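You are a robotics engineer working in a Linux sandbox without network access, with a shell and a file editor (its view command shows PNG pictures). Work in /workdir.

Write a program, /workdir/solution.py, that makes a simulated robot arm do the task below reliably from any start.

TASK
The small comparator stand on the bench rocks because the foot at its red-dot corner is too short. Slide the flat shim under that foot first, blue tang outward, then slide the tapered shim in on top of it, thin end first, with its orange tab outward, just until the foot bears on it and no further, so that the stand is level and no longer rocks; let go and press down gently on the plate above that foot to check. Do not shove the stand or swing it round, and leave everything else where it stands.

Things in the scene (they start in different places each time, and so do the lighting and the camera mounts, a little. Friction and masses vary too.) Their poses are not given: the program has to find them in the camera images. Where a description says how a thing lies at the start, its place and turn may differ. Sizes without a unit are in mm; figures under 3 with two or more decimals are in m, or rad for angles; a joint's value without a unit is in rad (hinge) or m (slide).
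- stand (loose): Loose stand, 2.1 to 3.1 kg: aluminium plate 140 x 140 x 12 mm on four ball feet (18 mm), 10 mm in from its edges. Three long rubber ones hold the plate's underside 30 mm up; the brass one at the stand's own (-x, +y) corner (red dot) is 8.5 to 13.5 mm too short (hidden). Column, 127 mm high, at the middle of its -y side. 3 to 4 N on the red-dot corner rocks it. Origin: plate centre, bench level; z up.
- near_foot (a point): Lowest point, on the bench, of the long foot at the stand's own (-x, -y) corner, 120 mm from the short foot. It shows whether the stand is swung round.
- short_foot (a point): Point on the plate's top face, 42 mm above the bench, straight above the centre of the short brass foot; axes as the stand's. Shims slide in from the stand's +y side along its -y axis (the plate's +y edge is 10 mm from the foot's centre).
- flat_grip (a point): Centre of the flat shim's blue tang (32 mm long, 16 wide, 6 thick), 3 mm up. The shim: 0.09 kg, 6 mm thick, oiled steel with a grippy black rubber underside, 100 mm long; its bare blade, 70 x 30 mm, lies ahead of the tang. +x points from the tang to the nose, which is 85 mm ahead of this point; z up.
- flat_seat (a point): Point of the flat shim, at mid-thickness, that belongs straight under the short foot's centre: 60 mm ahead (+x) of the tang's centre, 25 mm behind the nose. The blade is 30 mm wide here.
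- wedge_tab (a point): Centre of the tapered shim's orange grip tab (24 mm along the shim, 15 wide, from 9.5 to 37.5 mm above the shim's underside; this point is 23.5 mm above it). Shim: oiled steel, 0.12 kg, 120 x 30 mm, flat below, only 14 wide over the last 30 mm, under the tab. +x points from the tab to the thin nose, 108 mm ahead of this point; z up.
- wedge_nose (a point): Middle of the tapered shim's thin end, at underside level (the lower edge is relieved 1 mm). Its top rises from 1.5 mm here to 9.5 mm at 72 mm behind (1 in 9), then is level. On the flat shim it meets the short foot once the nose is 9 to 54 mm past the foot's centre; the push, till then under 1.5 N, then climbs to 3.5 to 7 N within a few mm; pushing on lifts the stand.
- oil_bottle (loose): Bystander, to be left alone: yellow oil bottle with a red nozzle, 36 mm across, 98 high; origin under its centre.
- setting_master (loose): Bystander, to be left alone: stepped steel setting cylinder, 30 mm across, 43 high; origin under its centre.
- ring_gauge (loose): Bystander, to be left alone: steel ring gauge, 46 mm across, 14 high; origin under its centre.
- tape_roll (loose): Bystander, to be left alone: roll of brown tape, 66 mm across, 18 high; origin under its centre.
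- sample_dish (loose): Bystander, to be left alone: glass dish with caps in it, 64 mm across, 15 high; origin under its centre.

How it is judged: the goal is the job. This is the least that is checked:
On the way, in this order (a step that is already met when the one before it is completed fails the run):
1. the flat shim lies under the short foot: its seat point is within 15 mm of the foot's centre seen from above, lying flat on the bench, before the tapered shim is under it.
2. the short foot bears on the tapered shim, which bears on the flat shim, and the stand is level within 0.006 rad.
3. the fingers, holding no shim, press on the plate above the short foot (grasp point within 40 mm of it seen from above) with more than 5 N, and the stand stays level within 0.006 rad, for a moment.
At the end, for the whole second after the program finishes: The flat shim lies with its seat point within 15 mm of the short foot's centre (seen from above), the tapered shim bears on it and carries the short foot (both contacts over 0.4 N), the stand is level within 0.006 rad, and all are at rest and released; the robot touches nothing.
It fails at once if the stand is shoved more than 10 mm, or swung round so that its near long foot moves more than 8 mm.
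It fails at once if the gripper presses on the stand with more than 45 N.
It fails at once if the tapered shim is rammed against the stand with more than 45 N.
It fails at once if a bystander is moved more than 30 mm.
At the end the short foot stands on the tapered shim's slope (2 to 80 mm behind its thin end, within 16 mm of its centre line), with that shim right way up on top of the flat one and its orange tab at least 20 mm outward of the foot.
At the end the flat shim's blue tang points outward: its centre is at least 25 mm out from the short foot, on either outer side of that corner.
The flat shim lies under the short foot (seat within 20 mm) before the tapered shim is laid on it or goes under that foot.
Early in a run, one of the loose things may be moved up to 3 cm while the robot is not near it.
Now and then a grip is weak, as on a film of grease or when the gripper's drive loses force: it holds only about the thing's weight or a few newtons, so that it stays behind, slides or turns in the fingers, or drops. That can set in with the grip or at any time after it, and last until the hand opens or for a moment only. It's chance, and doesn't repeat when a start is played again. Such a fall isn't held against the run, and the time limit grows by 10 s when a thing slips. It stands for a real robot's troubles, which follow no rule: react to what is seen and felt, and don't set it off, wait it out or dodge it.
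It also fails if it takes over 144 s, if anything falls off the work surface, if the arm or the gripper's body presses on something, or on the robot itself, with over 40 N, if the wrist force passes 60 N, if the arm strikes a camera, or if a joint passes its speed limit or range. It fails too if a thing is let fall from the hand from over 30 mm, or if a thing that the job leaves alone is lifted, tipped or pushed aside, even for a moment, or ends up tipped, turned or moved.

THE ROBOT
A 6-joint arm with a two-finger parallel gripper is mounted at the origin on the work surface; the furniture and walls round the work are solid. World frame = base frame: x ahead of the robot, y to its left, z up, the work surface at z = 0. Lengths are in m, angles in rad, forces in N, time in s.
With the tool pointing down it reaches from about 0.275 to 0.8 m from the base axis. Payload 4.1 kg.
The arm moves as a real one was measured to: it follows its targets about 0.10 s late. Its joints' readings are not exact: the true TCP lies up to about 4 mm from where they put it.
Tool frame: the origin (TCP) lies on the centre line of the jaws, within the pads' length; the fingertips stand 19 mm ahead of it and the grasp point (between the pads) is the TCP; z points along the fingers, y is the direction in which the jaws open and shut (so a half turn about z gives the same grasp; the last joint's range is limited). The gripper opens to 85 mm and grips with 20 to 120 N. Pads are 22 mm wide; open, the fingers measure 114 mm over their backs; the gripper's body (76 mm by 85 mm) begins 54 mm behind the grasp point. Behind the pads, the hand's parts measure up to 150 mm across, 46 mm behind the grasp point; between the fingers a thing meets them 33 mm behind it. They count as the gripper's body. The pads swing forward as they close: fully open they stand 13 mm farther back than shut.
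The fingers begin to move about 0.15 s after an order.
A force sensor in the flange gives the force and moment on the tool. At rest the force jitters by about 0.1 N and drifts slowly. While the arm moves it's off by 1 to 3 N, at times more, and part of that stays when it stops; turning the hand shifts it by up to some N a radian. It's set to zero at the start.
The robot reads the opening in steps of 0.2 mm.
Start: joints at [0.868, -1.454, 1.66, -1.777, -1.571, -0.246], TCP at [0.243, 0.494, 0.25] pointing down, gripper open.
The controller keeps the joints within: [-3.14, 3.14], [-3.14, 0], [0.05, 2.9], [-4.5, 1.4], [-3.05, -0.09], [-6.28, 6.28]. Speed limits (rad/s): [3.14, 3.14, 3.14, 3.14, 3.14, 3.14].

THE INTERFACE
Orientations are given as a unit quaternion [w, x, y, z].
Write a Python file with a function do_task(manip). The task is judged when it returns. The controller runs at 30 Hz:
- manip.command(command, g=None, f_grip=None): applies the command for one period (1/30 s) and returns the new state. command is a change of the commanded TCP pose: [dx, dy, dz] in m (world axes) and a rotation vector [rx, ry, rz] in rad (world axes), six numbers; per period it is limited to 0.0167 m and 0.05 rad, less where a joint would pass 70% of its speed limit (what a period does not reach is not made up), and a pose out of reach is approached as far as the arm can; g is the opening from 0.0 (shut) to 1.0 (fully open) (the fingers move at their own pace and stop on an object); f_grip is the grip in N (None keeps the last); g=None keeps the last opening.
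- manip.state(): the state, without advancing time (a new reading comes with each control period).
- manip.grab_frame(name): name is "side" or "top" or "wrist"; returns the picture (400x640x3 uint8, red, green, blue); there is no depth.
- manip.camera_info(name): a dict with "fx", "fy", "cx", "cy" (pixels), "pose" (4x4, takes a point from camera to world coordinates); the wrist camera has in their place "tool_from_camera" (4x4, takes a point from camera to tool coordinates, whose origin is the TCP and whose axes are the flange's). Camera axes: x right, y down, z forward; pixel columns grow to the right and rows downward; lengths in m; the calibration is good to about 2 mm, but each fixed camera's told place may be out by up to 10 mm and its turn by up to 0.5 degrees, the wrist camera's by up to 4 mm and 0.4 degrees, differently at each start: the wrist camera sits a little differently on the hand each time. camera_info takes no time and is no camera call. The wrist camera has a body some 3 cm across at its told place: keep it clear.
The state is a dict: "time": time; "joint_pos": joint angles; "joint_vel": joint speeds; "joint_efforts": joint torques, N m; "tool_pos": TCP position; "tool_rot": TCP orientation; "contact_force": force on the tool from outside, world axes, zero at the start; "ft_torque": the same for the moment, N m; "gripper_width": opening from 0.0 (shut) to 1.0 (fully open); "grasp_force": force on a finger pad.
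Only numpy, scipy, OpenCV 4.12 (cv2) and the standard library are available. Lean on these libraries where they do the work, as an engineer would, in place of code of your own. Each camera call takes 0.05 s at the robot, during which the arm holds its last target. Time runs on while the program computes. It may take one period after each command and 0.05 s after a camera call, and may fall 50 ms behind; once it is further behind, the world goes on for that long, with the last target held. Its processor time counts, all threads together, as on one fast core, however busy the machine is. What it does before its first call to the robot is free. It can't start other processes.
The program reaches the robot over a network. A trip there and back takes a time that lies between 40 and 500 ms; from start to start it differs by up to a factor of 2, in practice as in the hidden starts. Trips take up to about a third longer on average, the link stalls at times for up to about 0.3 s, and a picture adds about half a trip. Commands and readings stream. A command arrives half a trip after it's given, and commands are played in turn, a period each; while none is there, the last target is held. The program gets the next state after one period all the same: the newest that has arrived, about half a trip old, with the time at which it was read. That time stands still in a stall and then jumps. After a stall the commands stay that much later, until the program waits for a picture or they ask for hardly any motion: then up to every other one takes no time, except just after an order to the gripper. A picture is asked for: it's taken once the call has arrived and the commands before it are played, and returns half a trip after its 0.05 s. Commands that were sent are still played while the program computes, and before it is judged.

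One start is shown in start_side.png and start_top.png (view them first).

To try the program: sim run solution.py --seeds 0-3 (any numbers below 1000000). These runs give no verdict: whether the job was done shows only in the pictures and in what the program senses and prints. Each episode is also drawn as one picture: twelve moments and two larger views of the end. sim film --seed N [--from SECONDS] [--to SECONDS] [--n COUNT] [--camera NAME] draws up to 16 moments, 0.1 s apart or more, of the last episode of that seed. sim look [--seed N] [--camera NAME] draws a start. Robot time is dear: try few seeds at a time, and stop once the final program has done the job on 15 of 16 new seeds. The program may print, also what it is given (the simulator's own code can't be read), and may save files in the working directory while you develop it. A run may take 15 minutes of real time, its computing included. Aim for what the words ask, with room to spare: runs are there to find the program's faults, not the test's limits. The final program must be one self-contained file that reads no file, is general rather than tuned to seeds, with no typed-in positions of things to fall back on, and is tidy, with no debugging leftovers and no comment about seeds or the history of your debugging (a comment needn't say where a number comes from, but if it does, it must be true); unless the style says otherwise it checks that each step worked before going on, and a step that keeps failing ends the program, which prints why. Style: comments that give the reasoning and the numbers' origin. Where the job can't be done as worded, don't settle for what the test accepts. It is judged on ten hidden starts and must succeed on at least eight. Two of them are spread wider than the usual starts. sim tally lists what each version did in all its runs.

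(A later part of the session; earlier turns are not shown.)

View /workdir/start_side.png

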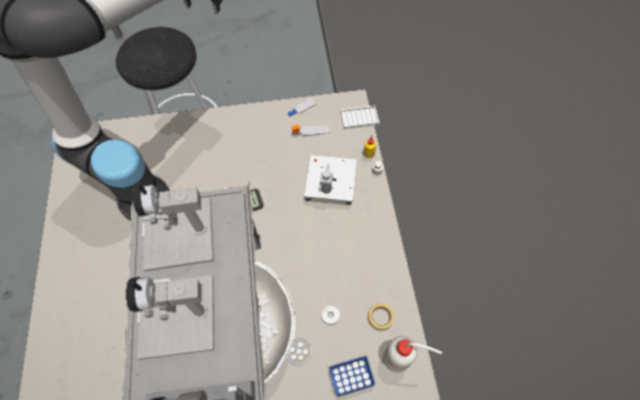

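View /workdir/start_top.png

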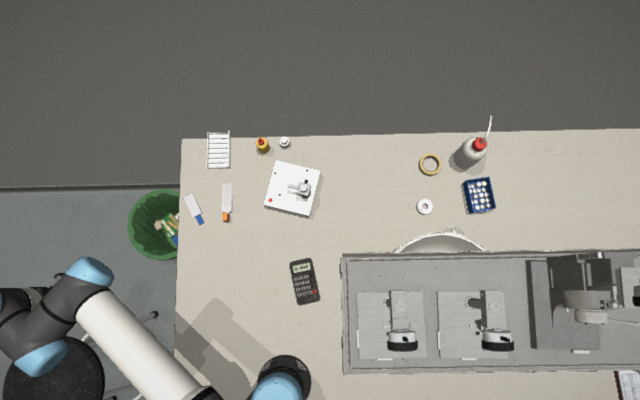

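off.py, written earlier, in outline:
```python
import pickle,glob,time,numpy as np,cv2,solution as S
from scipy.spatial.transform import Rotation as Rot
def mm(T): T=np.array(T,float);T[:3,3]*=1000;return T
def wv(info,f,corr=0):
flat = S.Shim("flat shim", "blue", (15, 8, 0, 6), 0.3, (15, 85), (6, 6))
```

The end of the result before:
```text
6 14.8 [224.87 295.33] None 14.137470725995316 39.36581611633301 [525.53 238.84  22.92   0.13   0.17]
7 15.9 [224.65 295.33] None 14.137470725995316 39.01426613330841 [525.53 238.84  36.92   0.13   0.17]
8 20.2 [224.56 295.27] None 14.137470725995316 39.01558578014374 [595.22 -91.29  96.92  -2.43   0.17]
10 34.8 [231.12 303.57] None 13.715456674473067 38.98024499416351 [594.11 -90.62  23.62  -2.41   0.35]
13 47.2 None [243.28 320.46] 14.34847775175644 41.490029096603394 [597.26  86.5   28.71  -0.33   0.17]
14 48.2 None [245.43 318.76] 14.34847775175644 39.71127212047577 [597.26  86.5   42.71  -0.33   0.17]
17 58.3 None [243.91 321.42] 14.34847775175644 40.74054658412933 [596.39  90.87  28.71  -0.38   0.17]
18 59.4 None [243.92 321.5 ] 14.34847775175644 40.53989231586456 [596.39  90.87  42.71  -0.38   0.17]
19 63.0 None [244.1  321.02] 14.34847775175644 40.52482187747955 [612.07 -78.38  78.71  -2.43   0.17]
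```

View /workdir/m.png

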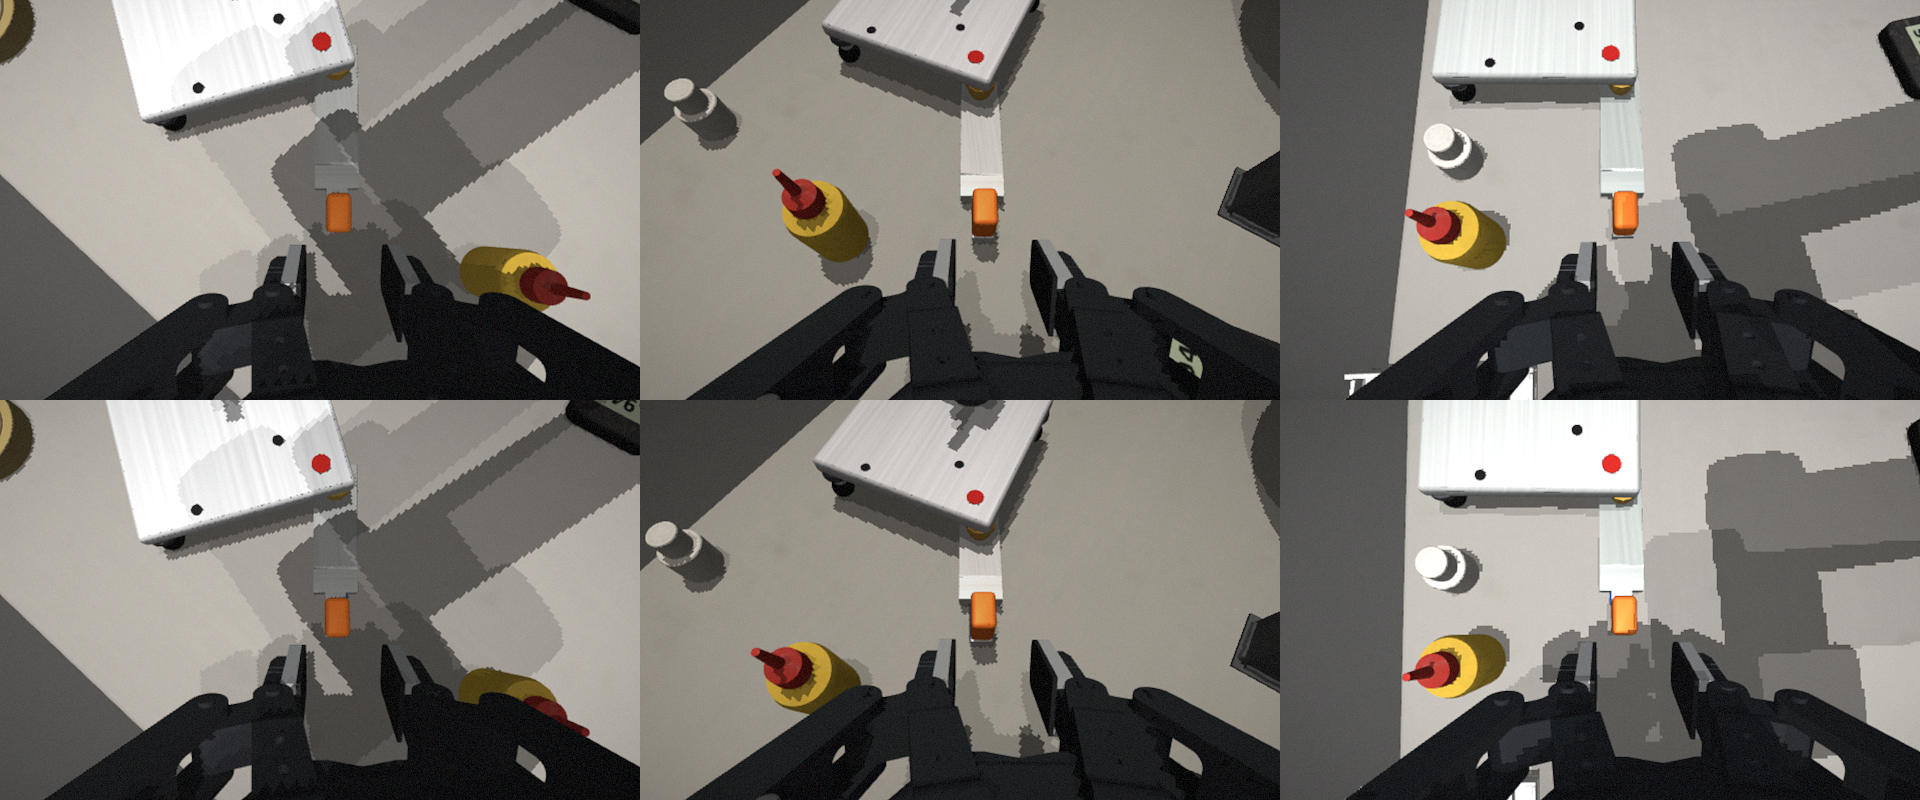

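```bash
cd /workdir && sim run solution.py --seeds 200-203
```

```text
seed 200: ran (85.43 s, 0.61 s of it while the program computed)
  peaks (forces smoothed over 0.04 s; joint_speed as a share of its limit): {'wrist_N': 16.13, 'joint_speed': 0.4}
  printed:
       5.3 s  lane swung 0 deg, leans 10, 0 and 20 deg, room 24 mm
      26.2 s  flat shim put down by the lane
      43.7 s  flat shim seated: +3.0 mm along, 0.3 mm aside
      64.0 s  wedge laid: nose 6.3 mm in, 0.5 mm aside
      73.5 s  the foot bears: nose 30.6 mm in, push 1.7 N
      81.8 s  pressed with 9.7 N, and the corner gave 0.63 mm
      83.9 s  done: nose 28.7 mm in, 0.5 mm aside
seed 201: ran (84.15 s, 0.51 s of it while the program computed)
  peaks (forces smoothed over 0.04 s; joint_speed as a share of its limit): {'wrist_N': 18.88, 'joint_speed': 0.4}
  printed:
       4.8 s  lane swung 0 deg, leans 30, 20 and 30 deg, room 20 mm
      23.9 s  flat shim put down by the lane
      45.5 s  flat shim seated: +1.3 mm along, 1.5 mm aside
      63.1 s  wedge laid: nose 5.7 mm in, 0.9 mm aside
      73.9 s  the foot bears: nose 38.8 mm in, push 1.7 N
      80.7 s  pressed with 9.4 N, and the corner gave 0.46 mm
      82.7 s  done: nose 36.7 mm in, 0.1 mm aside
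seed 202: ran (101.17 s, 0.39 s of it while the program computed)
  peaks (forces smoothed over 0.04 s; joint_speed as a share of its limit): {'wrist_N': 14.3, 'joint_speed': 0.52}
  printed:
       5.6 s  lane swung 16 deg, leans 52, 45 and 52 deg, room 19 mm
      29.2 s  flat shim put down by the lane
      48.5 s  flat shim seated: -0.0 mm along, 0.4 mm aside
      56.8 s  the wedge has slipped
      59.7 s  flat shim seated: +0.5 mm along, 1.0 mm aside
      80.6 s  wedge laid: nose 6.1 mm in, 0.2 mm aside
      90.0 s  the foot bears: nose 24.6 mm in, push 1.6 N
      97.4 s  pressed with 9.0 N, and the corner gave 0.65 mm
      99.6 s  done: nose 21.7 mm in, 0.4 mm aside
seed 203: ran (80.85 s, 0.26 s of it while the program computed)
  peaks (forces smoothed over 0.04 s; joint_speed as a share of its limit): {'wrist_N': 25.03, 'joint_speed': 0.56}
  printed:
       5.0 s  lane swung 0 deg, leans 30, 20 and 20 deg, room 15 mm
      25.9 s  flat shim put down by the lane
      43.8 s  flat shim seated: +1.9 mm along, 0.4 mm aside
      65.5 s  wedge laid: nose 5.5 mm in, 0.4 mm aside
      69.5 s  the foot bears: nose 9.2 mm in, push 3.1 N
      77.1 s  pressed with 11.1 N, and the corner gave 0.48 mm
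      79.3 s  done: nose 6.9 mm in, 0.8 mm aside
seed 200 drawn, picture: /workdir/pics/film_38_200.png
seed 201 drawn, picture: /workdir/pics/film_38_201.png
seed 202 drawn, picture: /workdir/pics/film_38_202.png
seed 203 drawn, picture: /workdir/pics/film_38_203.png
4 run
```

View /workdir/pics/film_38_203.png

```bash
cd /workdir && sim film --seed 203 --from 62 --to 71 --n 12 --camera wrist
```

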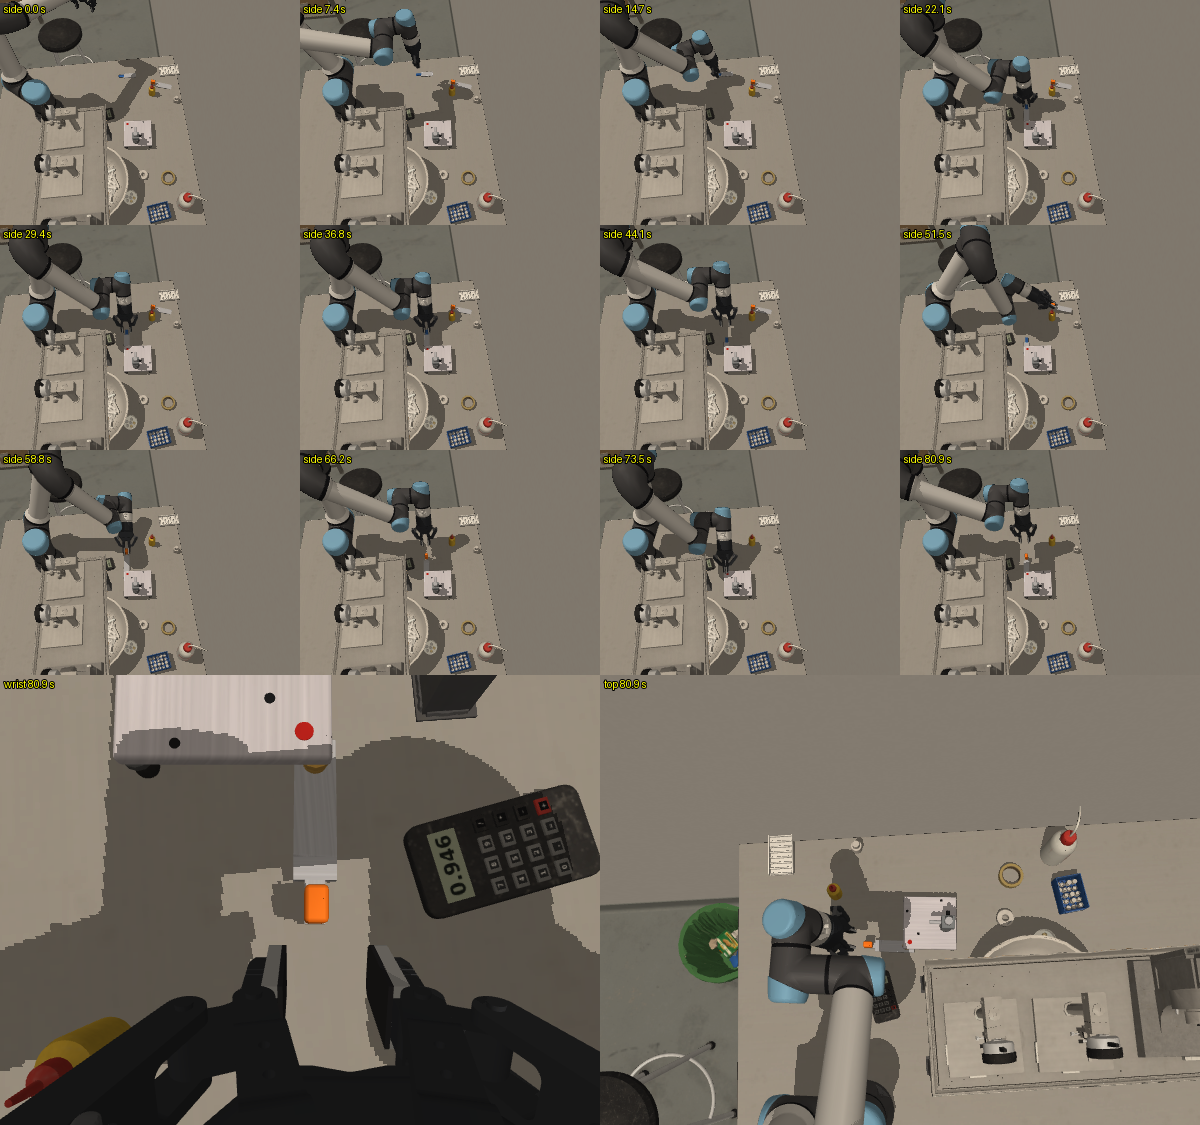

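```text
picture: /workdir/pics/part_3_203.png
```

View /workdir/pics/part_3_203.png

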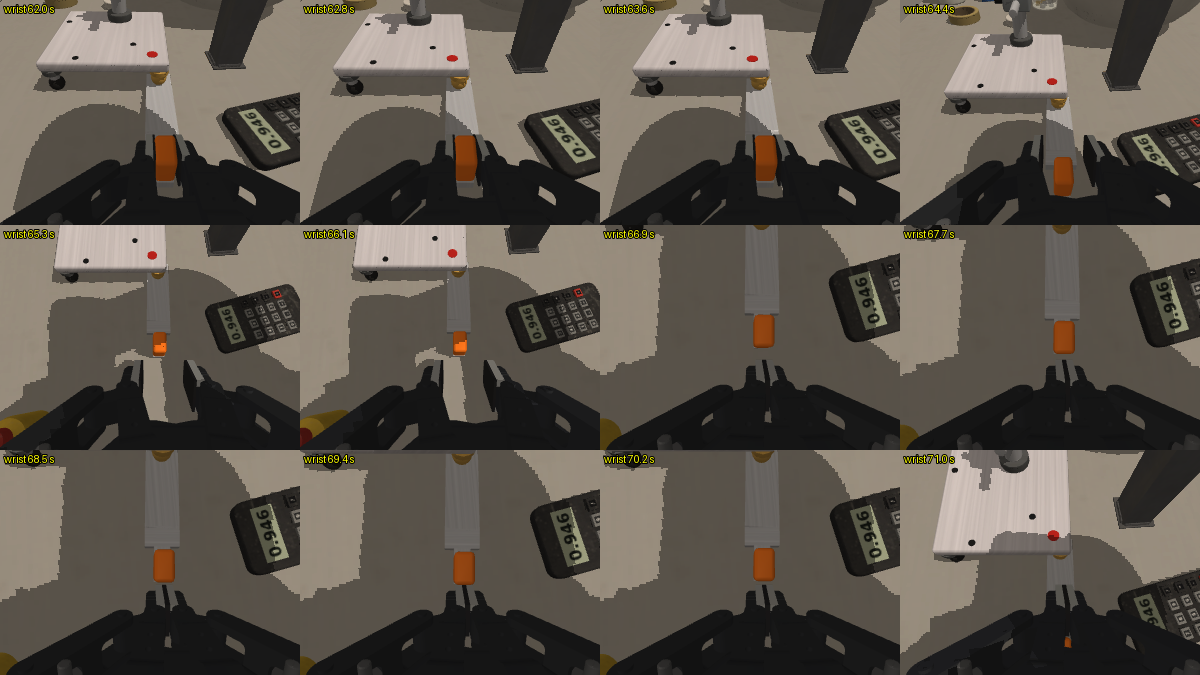

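```bash
cd /workdir && sim run solution.py --seeds 204-207
```

```text
seed 204: ran (71.47 s, 0.33 s of it while the program computed)
  peaks (forces smoothed over 0.04 s; joint_speed as a share of its limit): {'wrist_N': 15.26, 'joint_speed': 0.41}
  printed:
       4.8 s  lane swung 0 deg, leans 10, 0 and 20 deg, room 23 mm
      23.8 s  flat shim put down by the lane
      39.4 s  flat shim seated: +2.0 mm along, 0.7 mm aside
      57.4 s  wedge laid: nose 5.6 mm in, 0.0 mm aside
      61.1 s  the foot bears: nose 9.3 mm in, push 3.2 N
      67.9 s  pressed with 9.1 N, and the corner gave 0.55 mm
      70.0 s  done: nose 7.2 mm in, 0.0 mm aside
seed 205: ran (76.83 s, 0.17 s of it while the program computed)
  peaks (forces smoothed over 0.04 s; joint_speed as a share of its limit): {'wrist_N': 18.33, 'joint_speed': 0.37}
  printed:
       4.1 s  lane swung 0 deg, leans 10, 0 and 20 deg, room 30 mm
      19.6 s  flat shim put down by the lane
      33.3 s  flat shim seated: +2.3 mm along, 0.9 mm aside
      39.0 s  the wedge has slipped
      42.5 s  flat shim seated: +2.2 mm along, 1.0 mm aside
      61.0 s  wedge laid: nose 6.7 mm in, 0.5 mm aside
      67.3 s  the foot bears: nose 25.1 mm in, push 1.7 N
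      73.5 s  pressed with 9.9 N, and the corner gave 0.58 mm
      75.4 s  done: nose 22.8 mm in, 0.7 mm aside
seed 206: ran (73.5 s, 0.27 s of it while the program computed)
  peaks (forces smoothed over 0.04 s; joint_speed as a share of its limit): {'wrist_N': 18.23, 'joint_speed': 0.36}
  printed:
       4.5 s  lane swung 0 deg, leans 20, 10 and 20 deg, room 21 mm
      20.9 s  flat shim put down by the lane
      35.6 s  flat shim seated: +0.6 mm along, 1.0 mm aside
      54.1 s  wedge laid: nose 6.2 mm in, 0.1 mm aside
      63.8 s  the foot bears: nose 46.7 mm in, push 1.6 N
      70.2 s  pressed with 8.6 N, and the corner gave 0.57 mm
      72.1 s  done: nose 44.5 mm in, 0.2 mm aside
seed 207: ran (84.02 s, 0.35 s of it while the program computed)
  peaks (forces smoothed over 0.04 s; joint_speed as a share of its limit): {'wrist_N': 16.05, 'joint_speed': 0.43}
  printed:
       4.7 s  lane swung 0 deg, leans 30, 20 and 30 deg, room 24 mm
      22.8 s  flat shim put down by the lane
      39.7 s  flat shim seated: +2.6 mm along, 0.5 mm aside
      44.1 s  no firm grip on the wedge: 15.0 mm, 2 N
      47.1 s  flat shim seated: +2.4 mm along, 0.8 mm aside
      63.2 s  wedge laid: nose 5.7 mm in, 0.7 mm aside
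      74.0 s  the foot bears: nose 43.6 mm in, push 1.6 N
      80.6 s  pressed with 9.6 N, and the corner gave 0.47 mm
      82.5 s  done: nose 42.1 mm in, 0.9 mm aside
seed 204 drawn, picture: /workdir/pics/film_42_204.png
seed 205 drawn, picture: /workdir/pics/film_42_205.png
seed 206 drawn, picture: /workdir/pics/film_42_206.png
seed 207 drawn, picture: /workdir/pics/film_42_207.png
4 run
```

```bash
cd /workdir && ./mkdev.sh && cp dev.py exp.py && cat >> exp.py <<'E'

def touch(j, name, xy, top):
    r=j.robot; yaw=j.in_lane(0)[3]
    spot=np.r_[place(np.r_[xy,0],j.stand)[:2], j.bench+top]
    t=hand_by_pad(spot,yaw,20*DEG,-HALF_PAD)
    c=clearance(t,0,[s for s in j.things() if s!=j.plate()])[0]
    if c<0: print('skip',name,c); return
    r.gap=0.0; j.travel(raised(t,12)); r.move(raised(t,2.2),60.); r.zero(); m=r.mean('ft_torque',6)
    r.creep([0,0,-1],6,1.5,0.35,lambda:np.linalg.norm(r.mean('ft_torque',1)-m)>0.04)
    j.say('touch %s %.2f'%(name,r.position()[2]-t[2])); r.move(raised(r.pose,10),60.)
def run(j):
    j.survey(); j.choose_lane(); j.seat_flat()
    touch(j,'P1',[-58,58],42); touch(j,'P2',[55,58],42); touch(j,'B2',[55,100],0); touch(j,'B1',[-25,100],0)
    j.lay_wedge()
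    touch(j,'P1',[-58,58],42)
    j.drive_wedge(2.5)
    touch(j,'P1',[-58,58],42); touch(j,'P2',[55,58],42)
    j.stands_firm()
    touch(j,'P1',[-58,58],42)
    r=j.robot; w=j.wedge
    for k in range(2):
        t=j.pusher(w.pose,j.lane.push_lean); r.gap=0.; j.travel(advanced(raised(t,35),-8)); r.move(advanced(t,-8),80.); r.move(advanced(t,-3)); r.zero()
        rest=r.mean('ft_torque',6); ac=tool_axes(t)[:,1]; lev=SENSOR_TO_TIP*np.cos(t[4]); o=[]
        for i in range(7):
            r.move(advanced(r.pose,1)); r.hold(.15); o.append((round(float((r.position()-t[:3])[:2]@unit(t[3])),1),round(float((rest-r.mean('ft_torque',2))@ac/lev),1)))
        print(o); w.pose[:2]+=4*unit(w.pose[3]); r.move(advanced(r.pose,-6)); r.move(raised(r.pose,35),100.)
        touch(j,'P1',[-58,58],42)
Job.run=run
E
sim run exp.py --seeds 204; python3 - <<'E'
import pickle,glob,os
for fn in sorted(glob.glob('d/r_*.pkl'),key=os.path.getmtime):
    m=pickle.load(open(fn,'rb'))[3]; print(fn,[t for _,t in m if 'bears' in t])
E
```

```text
seed 204: ran (132.01 s, 0.53 s of it while the program computed)
  peaks (forces smoothed over 0.04 s; joint_speed as a share of its limit): {'wrist_N': 14.72, 'joint_speed': 0.4}
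  printed:
       4.8 s  lane swung 0 deg, leans 10, 0 and 20 deg, room 23 mm
      24.0 s  flat shim put down by the lane
      39.5 s  flat shim seated: +1.9 mm along, 0.7 mm aside
      43.5 s  touch P1 0.81
      50.0 s  touch P2 -0.78
    skip B2 -5.93572998046875
      56.3 s  touch B1 -0.50
      74.4 s  wedge laid: nose 5.3 mm in, 0.4 mm aside
      78.7 s  touch P1 0.66
      82.7 s  the foot bears: nose 8.8 mm in, push 3.0 N
      90.1 s  touch P1 -1.13
      95.3 s  touch P2 0.07
     102.7 s  pressed with 9.3 N, and the corner gave 1.42 mm
     109.8 s  touch P1 -1.12
    [(-3.0, -0.0), (-2.4, -0.0), (-1.5, -0.0), (-0.5, 0.6), (0.2, 3.2), (1.2, 3.7), (2.1, 4.0)]
     119.5 s  touch P1 0.08
    [(-3.0, 0.0), (-2.5, -0.0), (-1.5, -0.0), (-0.6, 2.2), (-0.4, 4.8), (0.8, 5.2), (1.5, 5.5)]
     130.1 s  touch P1 -0.47
    d/r_30454.pkl mount [ 0.5  1.4 -1.7] bench 1.6 stand [ 5.8555e+02 -1.8823e+02  2.5300e+00 -3.1000e-01]
seed 204 drawn, picture: /workdir/pics/film_43_204.png
1 run
d/r_668.pkl []
d/r_1668.pkl ['the foot bears: nose 43.0 mm in, push 3.4 N']
d/r_2276.pkl []
d/r_3935.pkl []
d/r_4420.pkl []
d/r_5970.pkl []
d/r_6140.pkl []
d/r_7024.pkl []
d/r_8496.pkl []
d/r_9315.pkl []
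d/r_10212.pkl []
d/r_11342.pkl []
d/r_12255.pkl []
d/r_13342.pkl []
d/r_14651.pkl ['the foot bears: nose 39.6 mm in, push 1.6 N', 'the foot bears: nose 41.2 mm in, push 2.3 N', 'the foot bears: nose 43.5 mm in, push 2.9 N']
d/r_15321.pkl ['the foot bears: nose 44.5 mm in, push 1.7 N']
d/r_16342.pkl ['the foot bears: nose 43.8 mm in, push 1.6 N']
d/r_17666.pkl ['the foot bears: nose 22.4 mm in, push 1.6 N']
d/r_18812.pkl []
d/r_19774.pkl ['the foot bears: nose 48.4 mm in, push 1.6 N']
d/r_20774.pkl ['the foot bears: nose 48.7 mm in, push 1.7 N']
d/r_21423.pkl ['the foot bears: nose 37.4 mm in, push 1.6 N']
d/r_22643.pkl ['the foot bears: nose 44.2 mm in, push 1.7 N']
d/r_23800.pkl ['the foot bears: nose 50.5 mm in, push 1.6 N']
d/r_24039.pkl ['the foot bears: nose 20.4 mm in, push 1.6 N']
d/r_25409.pkl []
d/r_26044.pkl ['the foot bears: nose 39.5 mm in, push 1.6 N']
d/r_27651.pkl ['the foot bears: nose 39.3 mm in, push 1.6 N']
d/r_28409.pkl ['the foot bears: nose 22.8 mm in, push 1.7 N']
d/r_29812.pkl ['the foot bears: nose 19.0 mm in, push 1.7 N']
d/r_30454.pkl ['the foot bears: nose 8.8 mm in, push 3.0 N']
```

```bash
cd /workdir && cat > tr.py <<'E'
from off import *
import sys
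import matplotlib; matplotlib.use('Agg'); import matplotlib.pyplot as plt
inf,fr,log,marks,mount=pickle.load(open(sys.argv[1],'rb'))
P=np.array([l[3]['tool_pos'] for l in log])*1000;F=np.array([l[3]['contact_force'] for l in log]);M=np.array([l[3]['ft_torque'] for l in log]);T=np.array([l[3]['time'] for l in log])
ms=[m for m in marks if 'touch' in m[1] or 'press' in m[1]]
f,ax=plt.subplots(4,5,figsize=(20,13));ax=ax.ravel()
for k,(i,t) in enumerate(ms):
    a=i-(130 if 'press' in t else 90);b=i+12
    s=slice(a,b);ax[k].plot(T[s],P[s,2],'.-');ax[k].set_title(t[:40]);ax[k].set_ylim(P[s,2].min()-.2,P[s,2].min()+5);ax[k].grid()
    ax[k+10].plot(T[s],(M[s]-M[a+25])*10,'.-');ax[k+10].plot(T[s],F[s,2]-F[a+25,2],'k');ax[k+10].set_ylim(-3,8);ax[k+10].grid()
plt.tight_layout();plt.savefig('m2.png',dpi=90)
E
python3 tr.py d/r_30454.pkl || cat pl.py
```

View /workdir/m2.png

```text
import pickle,sys,numpy as np,cv2
info,fr,log,marks,mount=pickle.load(open(sys.argv[1],'rb'))
t=np.array([l[3]['time'] for l in log]);P=np.array([l[3]['tool_pos'] for l in log])*1000;F=np.array([l[3]['contact_force'] for l in log]);W=np.array([l[3]['gripper_width']*85 for l in log])
t0,t1=(float(sys.argv[2]),float(sys.argv[3])) if len(sys.argv)>2 else (0,t[-1])
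im=np.full((900,1900,3),255,'u1');X=lambda t:(t-t0)/(t1-t0)*1900
def pl(y,base,sc,c): cv2.polylines(im,[np.int32(np.c_[X(t),base-y*sc])],False,c)
for k in np.arange(np.ceil(t0),t1,5 if t1-t0>40 else 1): cv2.line(im,(int(X(k)),0),(int(X(k)),900),(225,)*3);cv2.putText(im,'%d'%k,(int(X(k)),895),0,.5,0)
for z in range(0,200,20): cv2.line(im,(0,450-z*2),(1900,450-z*2),(235,)*3)
for z in range(-10,25,5): cv2.line(im,(0,750-z*10),(1900,750-z*10),(235,)*3)
pl(P[:,2],450,2,(0,0,0));pl(W,450,2,(0,160,0));pl(P[:,1],250,.7,(200,0,200));pl(np.array([l[3]['grasp_force'] for l in log]),450,2,(0,160,255))
for k,c in enumerate([(0,0,255),(0,160,0),(255,0,0)]): pl(F[:,k],750,10,c)
for f in fr: cv2.circle(im,(int(X(f[2]['time'])),20),5,(0,0,255),-1)
cv2.imwrite('m2.png',im)
Traceback (most recent call last):
  File "/workdir/tr.py", line 3, in <module>
    import matplotlib; matplotlib.use('Agg'); import matplotlib.pyplot as plt
    ^^^^^^^^^^^^^^^^^
ModuleNotFoundError: No module named 'matplotlib'
```

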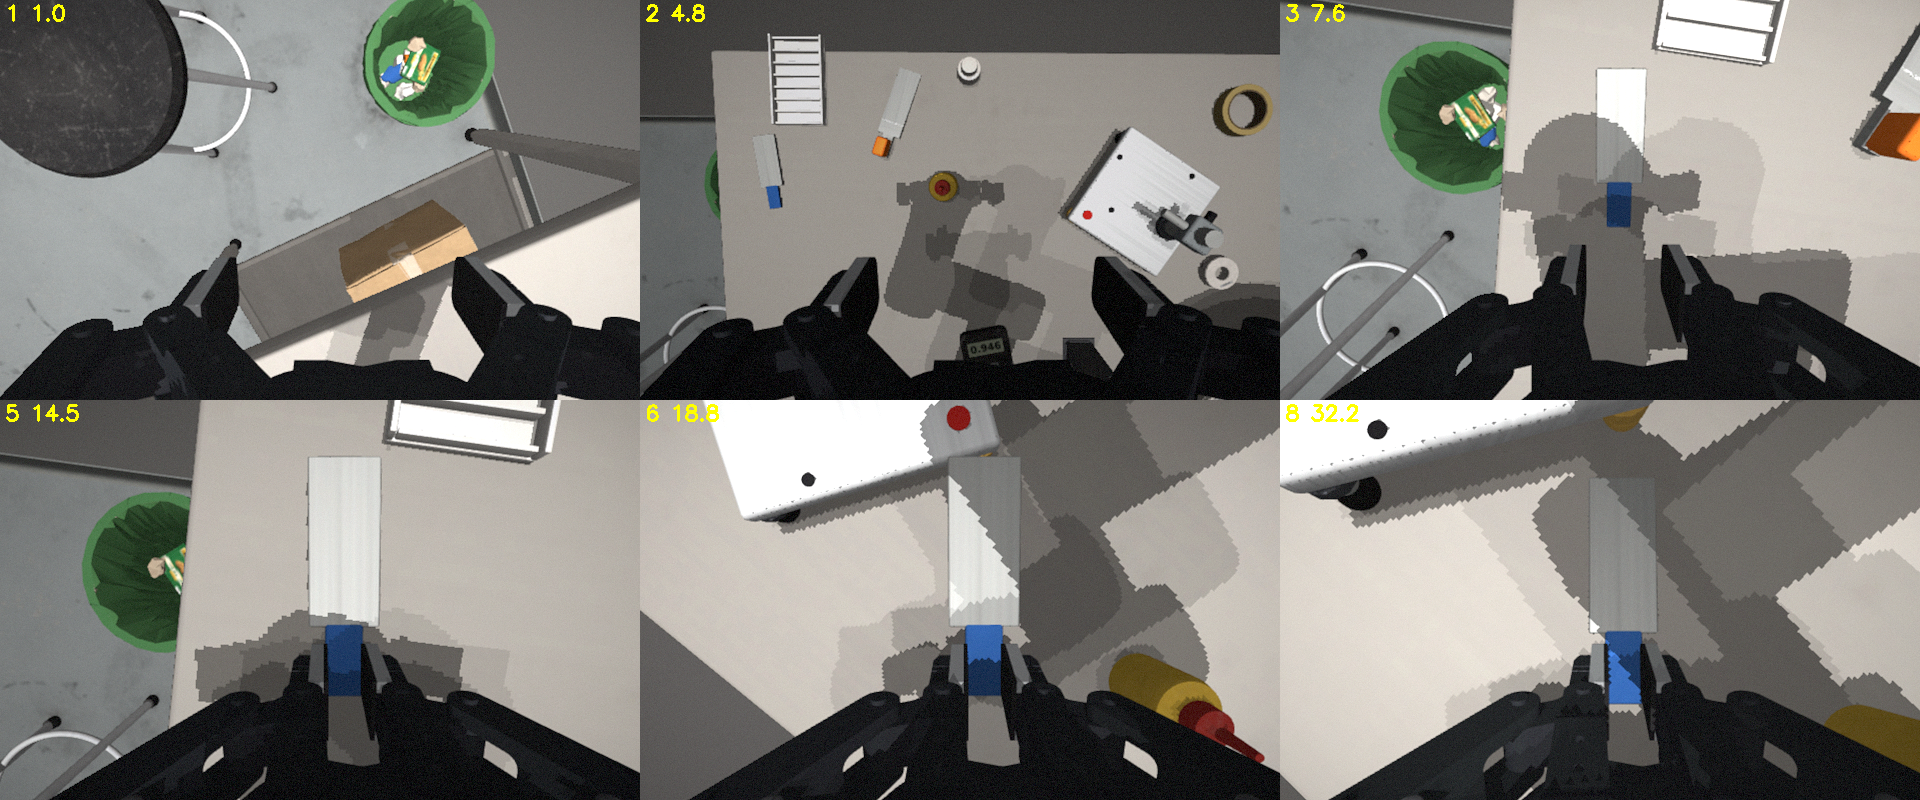

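```bash
cd /workdir && cat > tr.py <<'E'
from off import *
import sys
inf,fr,log,marks,mount=pickle.load(open(sys.argv[1],'rb'))
P=np.array([l[3]['tool_pos'] for l in log])*1000;F=np.array([l[3]['contact_force'] for l in log]);M=np.array([l[3]['ft_torque'] for l in log]);T=np.array([l[3]['time'] for l in log])
W=np.array([l[3]['gripper_width']*85 for l in log])
for i,t in [m for m in marks if 'touch' in m[1] or 'press' in m[1]]:
    print(t)
    a=i-(150 if 'press' in t else 36)
    for k in range(a,i+10,4 if 'press' in t else 3): print('   %.2f z %.2f M %s Fz %.1f w %.1f'%(T[k],P[k,2],np.round(M[k]-M[a],3),F[k,2]-F[a,2],W[k]))
E
python3 tr.py d/r_30454.pkl
```

```text
touch P1 0.81
   42.39 z 66.77 M [0. 0. 0.] Fz 0.0 w 0.0
   42.47 z 66.75 M [-0.01 -0.    0.01] Fz -0.1 w 0.0
   42.58 z 66.72 M [-0.   -0.    0.01] Fz -0.1 w 0.0
   42.69 z 66.64 M [-0.    0.01  0.01] Fz -0.1 w 0.0
   42.79 z 66.53 M [-0.01  0.01  0.01] Fz 0.0 w 0.0
   42.89 z 66.43 M [-0.    0.02  0.01] Fz -0.0 w 0.0
   42.99 z 66.42 M [-0.    0.02  0.01] Fz 0.1 w 0.0
   43.09 z 66.40 M [-0.01  0.03 -0.  ] Fz 0.1 w 0.0
   43.19 z 66.28 M [-0.02  0.01  0.02] Fz 0.0 w 0.0
   43.29 z 66.21 M [-0.02  0.02  0.02] Fz 0.4 w 0.0
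   43.38 z 66.13 M [-0.01  0.02  0.02] Fz 0.2 w 0.0
   43.48 z 66.06 M [-0.03  0.02  0.01] Fz 0.3 w 0.0
   43.58 z 66.05 M [-0.02  0.02  0.03] Fz 0.2 w 0.0
   43.69 z 65.92 M [-0.02  0.01  0.02] Fz 0.3 w 0.0
   43.79 z 65.85 M [-0.02  0.01  0.01] Fz 0.5 w 0.0
   43.88 z 65.79 M [-0.02  0.    0.02] Fz 0.2 w 0.0
touch P2 -0.78
   48.82 z 65.29 M [0. 0. 0.] Fz 0.0 w 0.0
   48.92 z 65.25 M [ 0. -0. -0.] Fz -0.2 w 0.0
   49.02 z 65.12 M [ 0.01  0.01 -0.01] Fz 0.0 w 0.0
   49.12 z 65.07 M [ 0.01  0.01 -0.01] Fz 0.1 w 0.0
   49.23 z 64.98 M [ 0.01 -0.   -0.01] Fz 0.1 w 0.0
   49.32 z 64.97 M [ 0.02  0.   -0.01] Fz 0.0 w 0.0
   49.42 z 64.87 M [ 0.03  0.01 -0.01] Fz 0.1 w 0.0
   49.52 z 64.78 M [ 0.02  0.01 -0.01] Fz 0.0 w 0.0
   49.62 z 64.71 M [ 0.02 -0.   -0.01] Fz 0.0 w 0.0
   49.73 z 64.64 M [ 0.03  0.   -0.01] Fz -0.1 w 0.0
   49.83 z 64.65 M [ 0.02 -0.01 -0.02] Fz 0.0 w 0.0
   49.92 z 64.55 M [ 0.01  0.   -0.02] Fz 0.1 w 0.0
   50.02 z 64.49 M [-0.01  0.05 -0.03] Fz 0.7 w 0.0
   50.12 z 64.45 M [-0.02  0.07 -0.04] Fz 0.7 w 0.0
   50.23 z 64.43 M [-0.03  0.11 -0.05] Fz 1.4 w 0.0
   50.33 z 64.38 M [-0.02  0.14 -0.05] Fz 1.4 w 0.0
touch B1 -0.50
   55.15 z 23.58 M [0. 0. 0.] Fz 0.0 w 0.0
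   55.26 z 23.48 M [ 0.01  0.   -0.  ] Fz 0.0 w 0.0
   55.35 z 23.39 M [ 0. -0. -0.] Fz 0.0 w 0.0
   55.44 z 23.37 M [ 0.01 -0.   -0.01] Fz -0.2 w 0.0
   55.54 z 23.31 M [ 0.01  0.   -0.  ] Fz -0.4 w 0.0
   55.66 z 23.24 M [ 0.01 -0.   -0.  ] Fz -0.2 w 0.0
   55.76 z 23.14 M [ 0.01 -0.01 -0.  ] Fz 0.0 w 0.0
   55.85 z 23.06 M [-0.   -0.01  0.  ] Fz -0.4 w 0.0
   55.95 z 23.03 M [ 0.01 -0.01  0.  ] Fz -0.5 w 0.0
   56.05 z 23.00 M [ 0.01 -0.01  0.  ] Fz -0.3 w 0.0
   56.15 z 22.88 M [ 0.   -0.01  0.  ] Fz -0.2 w 0.0
   56.24 z 22.79 M [ 0.   -0.01 -0.01] Fz 0.0 w 0.0
   56.35 z 22.74 M [-0.01  0.05 -0.01] Fz 0.2 w 0.0
   56.46 z 22.73 M [-0.03  0.07 -0.01] Fz 0.7 w 0.0
   56.55 z 22.72 M [-0.04  0.11 -0.03] Fz 0.6 w 0.0
   56.64 z 22.68 M [-0.06  0.2  -0.07] Fz 1.1 w 0.0
touch P1 0.66
   77.53 z 66.71 M [0. 0. 0.] Fz 0.0 w 0.0
   77.63 z 66.66 M [-0.01 -0.   -0.  ] Fz 0.3 w 0.0
   77.73 z 66.55 M [-0.01  0.   -0.  ] Fz 0.2 w 0.0
   77.83 z 66.50 M [-0.03  0.   -0.  ] Fz 0.4 w 0.0
   77.93 z 66.41 M [-0.02 -0.   -0.  ] Fz 0.2 w 0.0
   78.02 z 66.39 M [-0.02  0.    0.  ] Fz 0.6 w 0.0
   78.13 z 66.33 M [-0.02  0.    0.01] Fz 0.6 w 0.0
   78.23 z 66.24 M [-0.03 -0.    0.01] Fz 0.2 w 0.0
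   78.33 z 66.13 M [-0.01  0.01  0.01] Fz 0.4 w 0.0
   78.43 z 66.05 M [-0.03  0.    0.  ] Fz 0.6 w 0.0
   78.53 z 66.01 M [-0.03  0.    0.  ] Fz 0.5 w 0.0
   78.62 z 66.02 M [-0.03 -0.    0.01] Fz 0.5 w 0.0
   78.72 z 65.95 M [-0.03  0.01  0.01] Fz 0.5 w 0.0
   78.83 z 65.79 M [-0.03  0.    0.01] Fz 0.6 w 0.0
   78.92 z 65.70 M [-0.02 -0.    0.01] Fz 0.4 w 0.0
   79.03 z 65.68 M [-0.03  0.01  0.  ] Fz 0.7 w 0.0
touch P1 -1.13
   88.89 z 64.96 M [0. 0. 0.] Fz 0.0 w 0.0
   88.99 z 64.85 M [-0.   -0.01  0.  ] Fz 0.1 w 0.0
   89.09 z 64.79 M [-0.    0.    0.01] Fz 0.2 w 0.0
   89.20 z 64.66 M [ 0.01 -0.   -0.01] Fz 0.1 w 0.0
   89.30 z 64.61 M [ 0.    0.   -0.01] Fz 0.0 w 0.0
   89.40 z 64.60 M [0.   0.01 0.  ] Fz -0.2 w 0.0
   89.50 z 64.51 M [ 0.01 -0.01 -0.01] Fz -0.0 w 0.0
   89.58 z 64.47 M [ 0.01 -0.01 -0.01] Fz -0.2 w 0.0
   89.69 z 64.34 M [ 0.01 -0.01 -0.  ] Fz -0.2 w 0.0
   89.79 z 64.28 M [ 0.   -0.01 -0.01] Fz -0.5 w 0.0
   89.88 z 64.24 M [ 0.02 -0.01 -0.  ] Fz -0.4 w 0.0
   89.98 z 64.18 M [ 0.    0.   -0.01] Fz -0.2 w 0.0
   90.09 z 64.10 M [-0.01  0.04 -0.01] Fz 0.4 w 0.0
   90.20 z 64.04 M [-0.02  0.11 -0.04] Fz 0.7 w 0.0
   90.29 z 64.02 M [-0.01  0.15 -0.05] Fz 1.0 w 0.0
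   90.40 z 64.01 M [-0.02  0.19 -0.07] Fz 1.4 w 0.0
touch P2 0.07
   94.13 z 66.06 M [0. 0. 0.] Fz 0.0 w 0.0
   94.23 z 66.05 M [0.   0.01 0.01] Fz 0.2 w 0.0
   94.33 z 66.03 M [ 0.02  0.02 -0.01] Fz 0.2 w 0.0
   94.42 z 65.91 M [0.01 0.01 0.  ] Fz 0.0 w 0.0
   94.52 z 65.81 M [0.01 0.01 0.  ] Fz 0.2 w 0.0
   94.63 z 65.71 M [0.   0.01 0.  ] Fz 0.1 w 0.0
   94.73 z 65.73 M [ 0.   -0.   -0.02] Fz 0.1 w 0.0
   94.81 z 65.68 M [ 0.01  0.01 -0.01] Fz 0.2 w 0.0
   94.93 z 65.54 M [ 0.01 -0.   -0.01] Fz -0.2 w 0.0
   95.03 z 65.47 M [0.01 0.01 0.  ] Fz -0.1 w 0.0
   95.12 z 65.38 M [ 0.01 -0.   -0.  ] Fz 0.3 w 0.0
   95.23 z 65.35 M [ 0.01 -0.01  0.  ] Fz 0.1 w 0.0
   95.33 z 65.32 M [ 0.   -0.   -0.01] Fz 0.1 w 0.0
   95.43 z 65.23 M [ 0.    0.01 -0.01] Fz -0.0 w 0.0
   95.53 z 65.14 M [ 0.01 -0.   -0.  ] Fz -0.0 w 0.0
   95.61 z 65.04 M [ 0.01 -0.    0.  ] Fz 0.2 w 0.0
pressed with 9.3 N, and the corner gave 1.42 mm
   97.72 z 67.47 M [0. 0. 0.] Fz 0.0 w 0.0
   97.86 z 67.23 M [-0.   -0.01 -0.  ] Fz -0.1 w 0.0
   97.99 z 66.94 M [ 0.   -0.01 -0.01] Fz -0.4 w 0.0
   98.13 z 66.80 M [ 0.    0.01 -0.  ] Fz -0.2 w 0.0
   98.27 z 66.68 M [ 0.  0. -0.] Fz -0.3 w 0.0
   98.39 z 66.52 M [ 0.01 -0.01 -0.  ] Fz -0.6 w 0.0
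   98.53 z 66.24 M [ 0. -0. -0.] Fz -0.3 w 0.0
   98.67 z 66.05 M [-0.   -0.01  0.  ] Fz -0.4 w 0.0
   98.80 z 65.93 M [-0.   -0.01 -0.01] Fz -0.3 w 0.0
   98.92 z 65.77 M [-0.01 -0.01  0.  ] Fz -0.3 w 0.0
   99.07 z 65.49 M [-0.01 -0.    0.  ] Fz -0.5 w 0.0
   99.19 z 65.32 M [-0.01 -0.01  0.01] Fz -0.4 w 0.0
   99.33 z 65.20 M [-0.01 -0.02  0.  ] Fz -0.4 w 0.0
   99.46 z 65.04 M [-0.02 -0.02  0.01] Fz -0.3 w 0.0
   99.60 z 64.79 M [-0.01 -0.01  0.  ] Fz -0.6 w 0.0
   99.72 z 64.64 M [-0.01 -0.01  0.01] Fz -0.6 w 0.0
   99.87 z 64.47 M [-0.01 -0.01 -0.  ] Fz -0.4 w 0.0
   100.00 z 64.33 M [ 0. -0.  0.] Fz -0.4 w 0.0
   100.12 z 64.27 M [ 0.01 -0.01 -0.01] Fz -0.3 w 0.0
   100.27 z 64.21 M [ 0.01  0.03 -0.01] Fz -0.3 w 0.0
   100.39 z 64.15 M [-0.02  0.07 -0.02] Fz 0.0 w 0.0
   100.53 z 64.09 M [-0.03  0.13 -0.04] Fz 0.6 w 0.0
   100.67 z 63.98 M [-0.04  0.18 -0.06] Fz 1.4 w 0.0
   100.80 z 63.96 M [-0.03  0.23 -0.08] Fz 1.8 w 0.0
   100.93 z 63.90 M [-0.04  0.32 -0.1 ] Fz 2.1 w 0.0
   101.07 z 63.91 M [-0.06  0.4  -0.12] Fz 3.0 w 0.0
   101.20 z 63.85 M [-0.06  0.47 -0.15] Fz 4.1 w 0.0
   101.33 z 63.80 M [-0.07  0.56 -0.17] Fz 4.2 w 0.0
   101.46 z 63.76 M [-0.08  0.63 -0.2 ] Fz 4.8 w 0.0
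   101.60 z 63.72 M [-0.08  0.73 -0.22] Fz 5.6 w 0.0
   101.72 z 63.67 M [-0.08  0.81 -0.25] Fz 6.2 w 0.0
   101.86 z 63.65 M [-0.08  0.91 -0.29] Fz 7.1 w 0.0
   101.99 z 63.59 M [-0.09  1.01 -0.31] Fz 7.7 w 0.0
   102.12 z 63.56 M [-0.1   1.1  -0.34] Fz 8.6 w 0.0
   102.27 z 63.52 M [-0.09  1.18 -0.37] Fz 9.1 w 0.0
   102.39 z 63.55 M [-0.09  1.19 -0.38] Fz 9.2 w 0.0
   102.51 z 63.54 M [-0.09  1.19 -0.37] Fz 9.2 w 0.0
   102.67 z 63.54 M [-0.09  1.19 -0.37] Fz 9.0 w 0.0
   102.80 z 63.52 M [-0.08  1.2  -0.37] Fz 8.9 w 0.0
   102.92 z 63.56 M [-0.09  1.2  -0.36] Fz 9.0 w 0.0
touch P1 -1.12
   108.60 z 64.85 M [0. 0. 0.] Fz 0.0 w 0.0
   108.69 z 64.84 M [ 0.01 -0.01  0.  ] Fz 0.1 w 0.0
   108.79 z 64.74 M [ 0.   -0.01 -0.  ] Fz -0.4 w 0.0
   108.90 z 64.68 M [-0.   -0.02  0.  ] Fz -0.1 w 0.0
   109.00 z 64.63 M [-0.   -0.01 -0.01] Fz -0.1 w 0.0
   109.10 z 64.56 M [-0.01 -0.01 -0.  ] Fz 0.1 w 0.0
   109.20 z 64.50 M [ 0.01 -0.02 -0.01] Fz -0.0 w 0.0
   109.30 z 64.40 M [ 0.   -0.01 -0.01] Fz 0.1 w 0.0
   109.40 z 64.32 M [ 0.01 -0.03 -0.  ] Fz -0.1 w 0.0
   109.49 z 64.27 M [ 0.01 -0.02 -0.  ] Fz 0.0 w 0.0
   109.60 z 64.22 M [-0.01 -0.02 -0.01] Fz -0.2 w 0.0
   109.69 z 64.16 M [-0.01 -0.01 -0.01] Fz -0.3 w 0.0
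   109.78 z 64.11 M [-0.02  0.03 -0.02] Fz 0.4 w 0.0
   109.89 z 64.07 M [-0.04  0.09 -0.03] Fz 1.1 w 0.0
   110.00 z 64.01 M [-0.06  0.13 -0.05] Fz 1.6 w 0.0
   110.09 z 63.99 M [-0.05  0.19 -0.06] Fz 1.6 w 0.0
touch P1 0.08
   118.36 z 66.12 M [0. 0. 0.] Fz 0.0 w 0.0
   118.47 z 66.06 M [ 0.01 -0.02  0.02] Fz -0.3 w 0.0
   118.55 z 66.03 M [-0.01 -0.    0.01] Fz -0.3 w 0.0
   118.67 z 65.99 M [-0.01 -0.01  0.01] Fz -0.1 w 0.0
   118.76 z 65.90 M [0.   0.   0.03] Fz -0.2 w 0.0
   118.85 z 65.80 M [-0.    0.    0.01] Fz -0.3 w 0.0
   118.97 z 65.72 M [0.   0.   0.01] Fz -0.1 w 0.0
   119.07 z 65.70 M [ 0.   -0.    0.02] Fz -0.4 w 0.0
   119.17 z 65.66 M [-0.01  0.    0.02] Fz -0.5 w 0.0
   119.27 z 65.57 M [-0.   -0.01  0.01] Fz -0.2 w 0.0
   119.37 z 65.47 M [-0.01  0.01  0.01] Fz -0.1 w 0.0
   119.47 z 65.38 M [-0.01  0.    0.01] Fz -0.3 w 0.0
   119.57 z 65.33 M [-0.    0.01  0.02] Fz 0.0 w 0.0
   119.66 z 65.29 M [-0.01  0.    0.02] Fz -0.1 w 0.0
   119.76 z 65.22 M [-0.    0.01  0.01] Fz -0.1 w 0.0
   119.86 z 65.14 M [-0.01  0.01  0.01] Fz -0.2 w 0.0
touch P1 -0.47
   128.97 z 65.63 M [0. 0. 0.] Fz 0.0 w 0.0
   129.07 z 65.56 M [-0.01 -0.    0.  ] Fz 0.1 w 0.0
   129.17 z 65.43 M [ 0.   -0.01 -0.01] Fz 0.1 w 0.0
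   129.27 z 65.36 M [ 0.   -0.01 -0.  ] Fz -0.1 w 0.0
   129.37 z 65.36 M [-0.   -0.01  0.  ] Fz 0.3 w 0.0
   129.47 z 65.30 M [-0.   -0.01 -0.  ] Fz 0.2 w 0.0
   129.55 z 65.23 M [ 0.01 -0.01  0.  ] Fz 0.3 w 0.0
   129.67 z 65.09 M [ 0.01 -0.01  0.01] Fz -0.1 w 0.0
   129.75 z 65.03 M [ 0.   -0.01  0.  ] Fz 0.0 w 0.0
   129.84 z 65.02 M [-0.   -0.01  0.  ] Fz 0.3 w 0.0
   129.97 z 64.93 M [ 0.01 -0.01  0.01] Fz -0.2 w 0.0
   130.07 z 64.88 M [ 0.   -0.01  0.  ] Fz 0.3 w 0.0
   130.15 z 64.77 M [-0.03  0.02 -0.  ] Fz 0.5 w 0.0
   130.26 z 64.76 M [-0.03  0.06 -0.01] Fz 0.9 w 0.0
Traceback (most recent call last):
  File "/workdir/tr.py", line 9, in <module>
    for k in range(a,i+10,4 if 'press' in t else 3): print('   %.2f z %.2f M %s Fz %.1f w %.1f'%(T[k],P[k,2],np.round(M[k]-M[a],3),F[k,2]-F[a,2],W[k]))
                                                                                                 ~^^^
IndexError: index 3593 is out of bounds for axis 0 with size 3593
```

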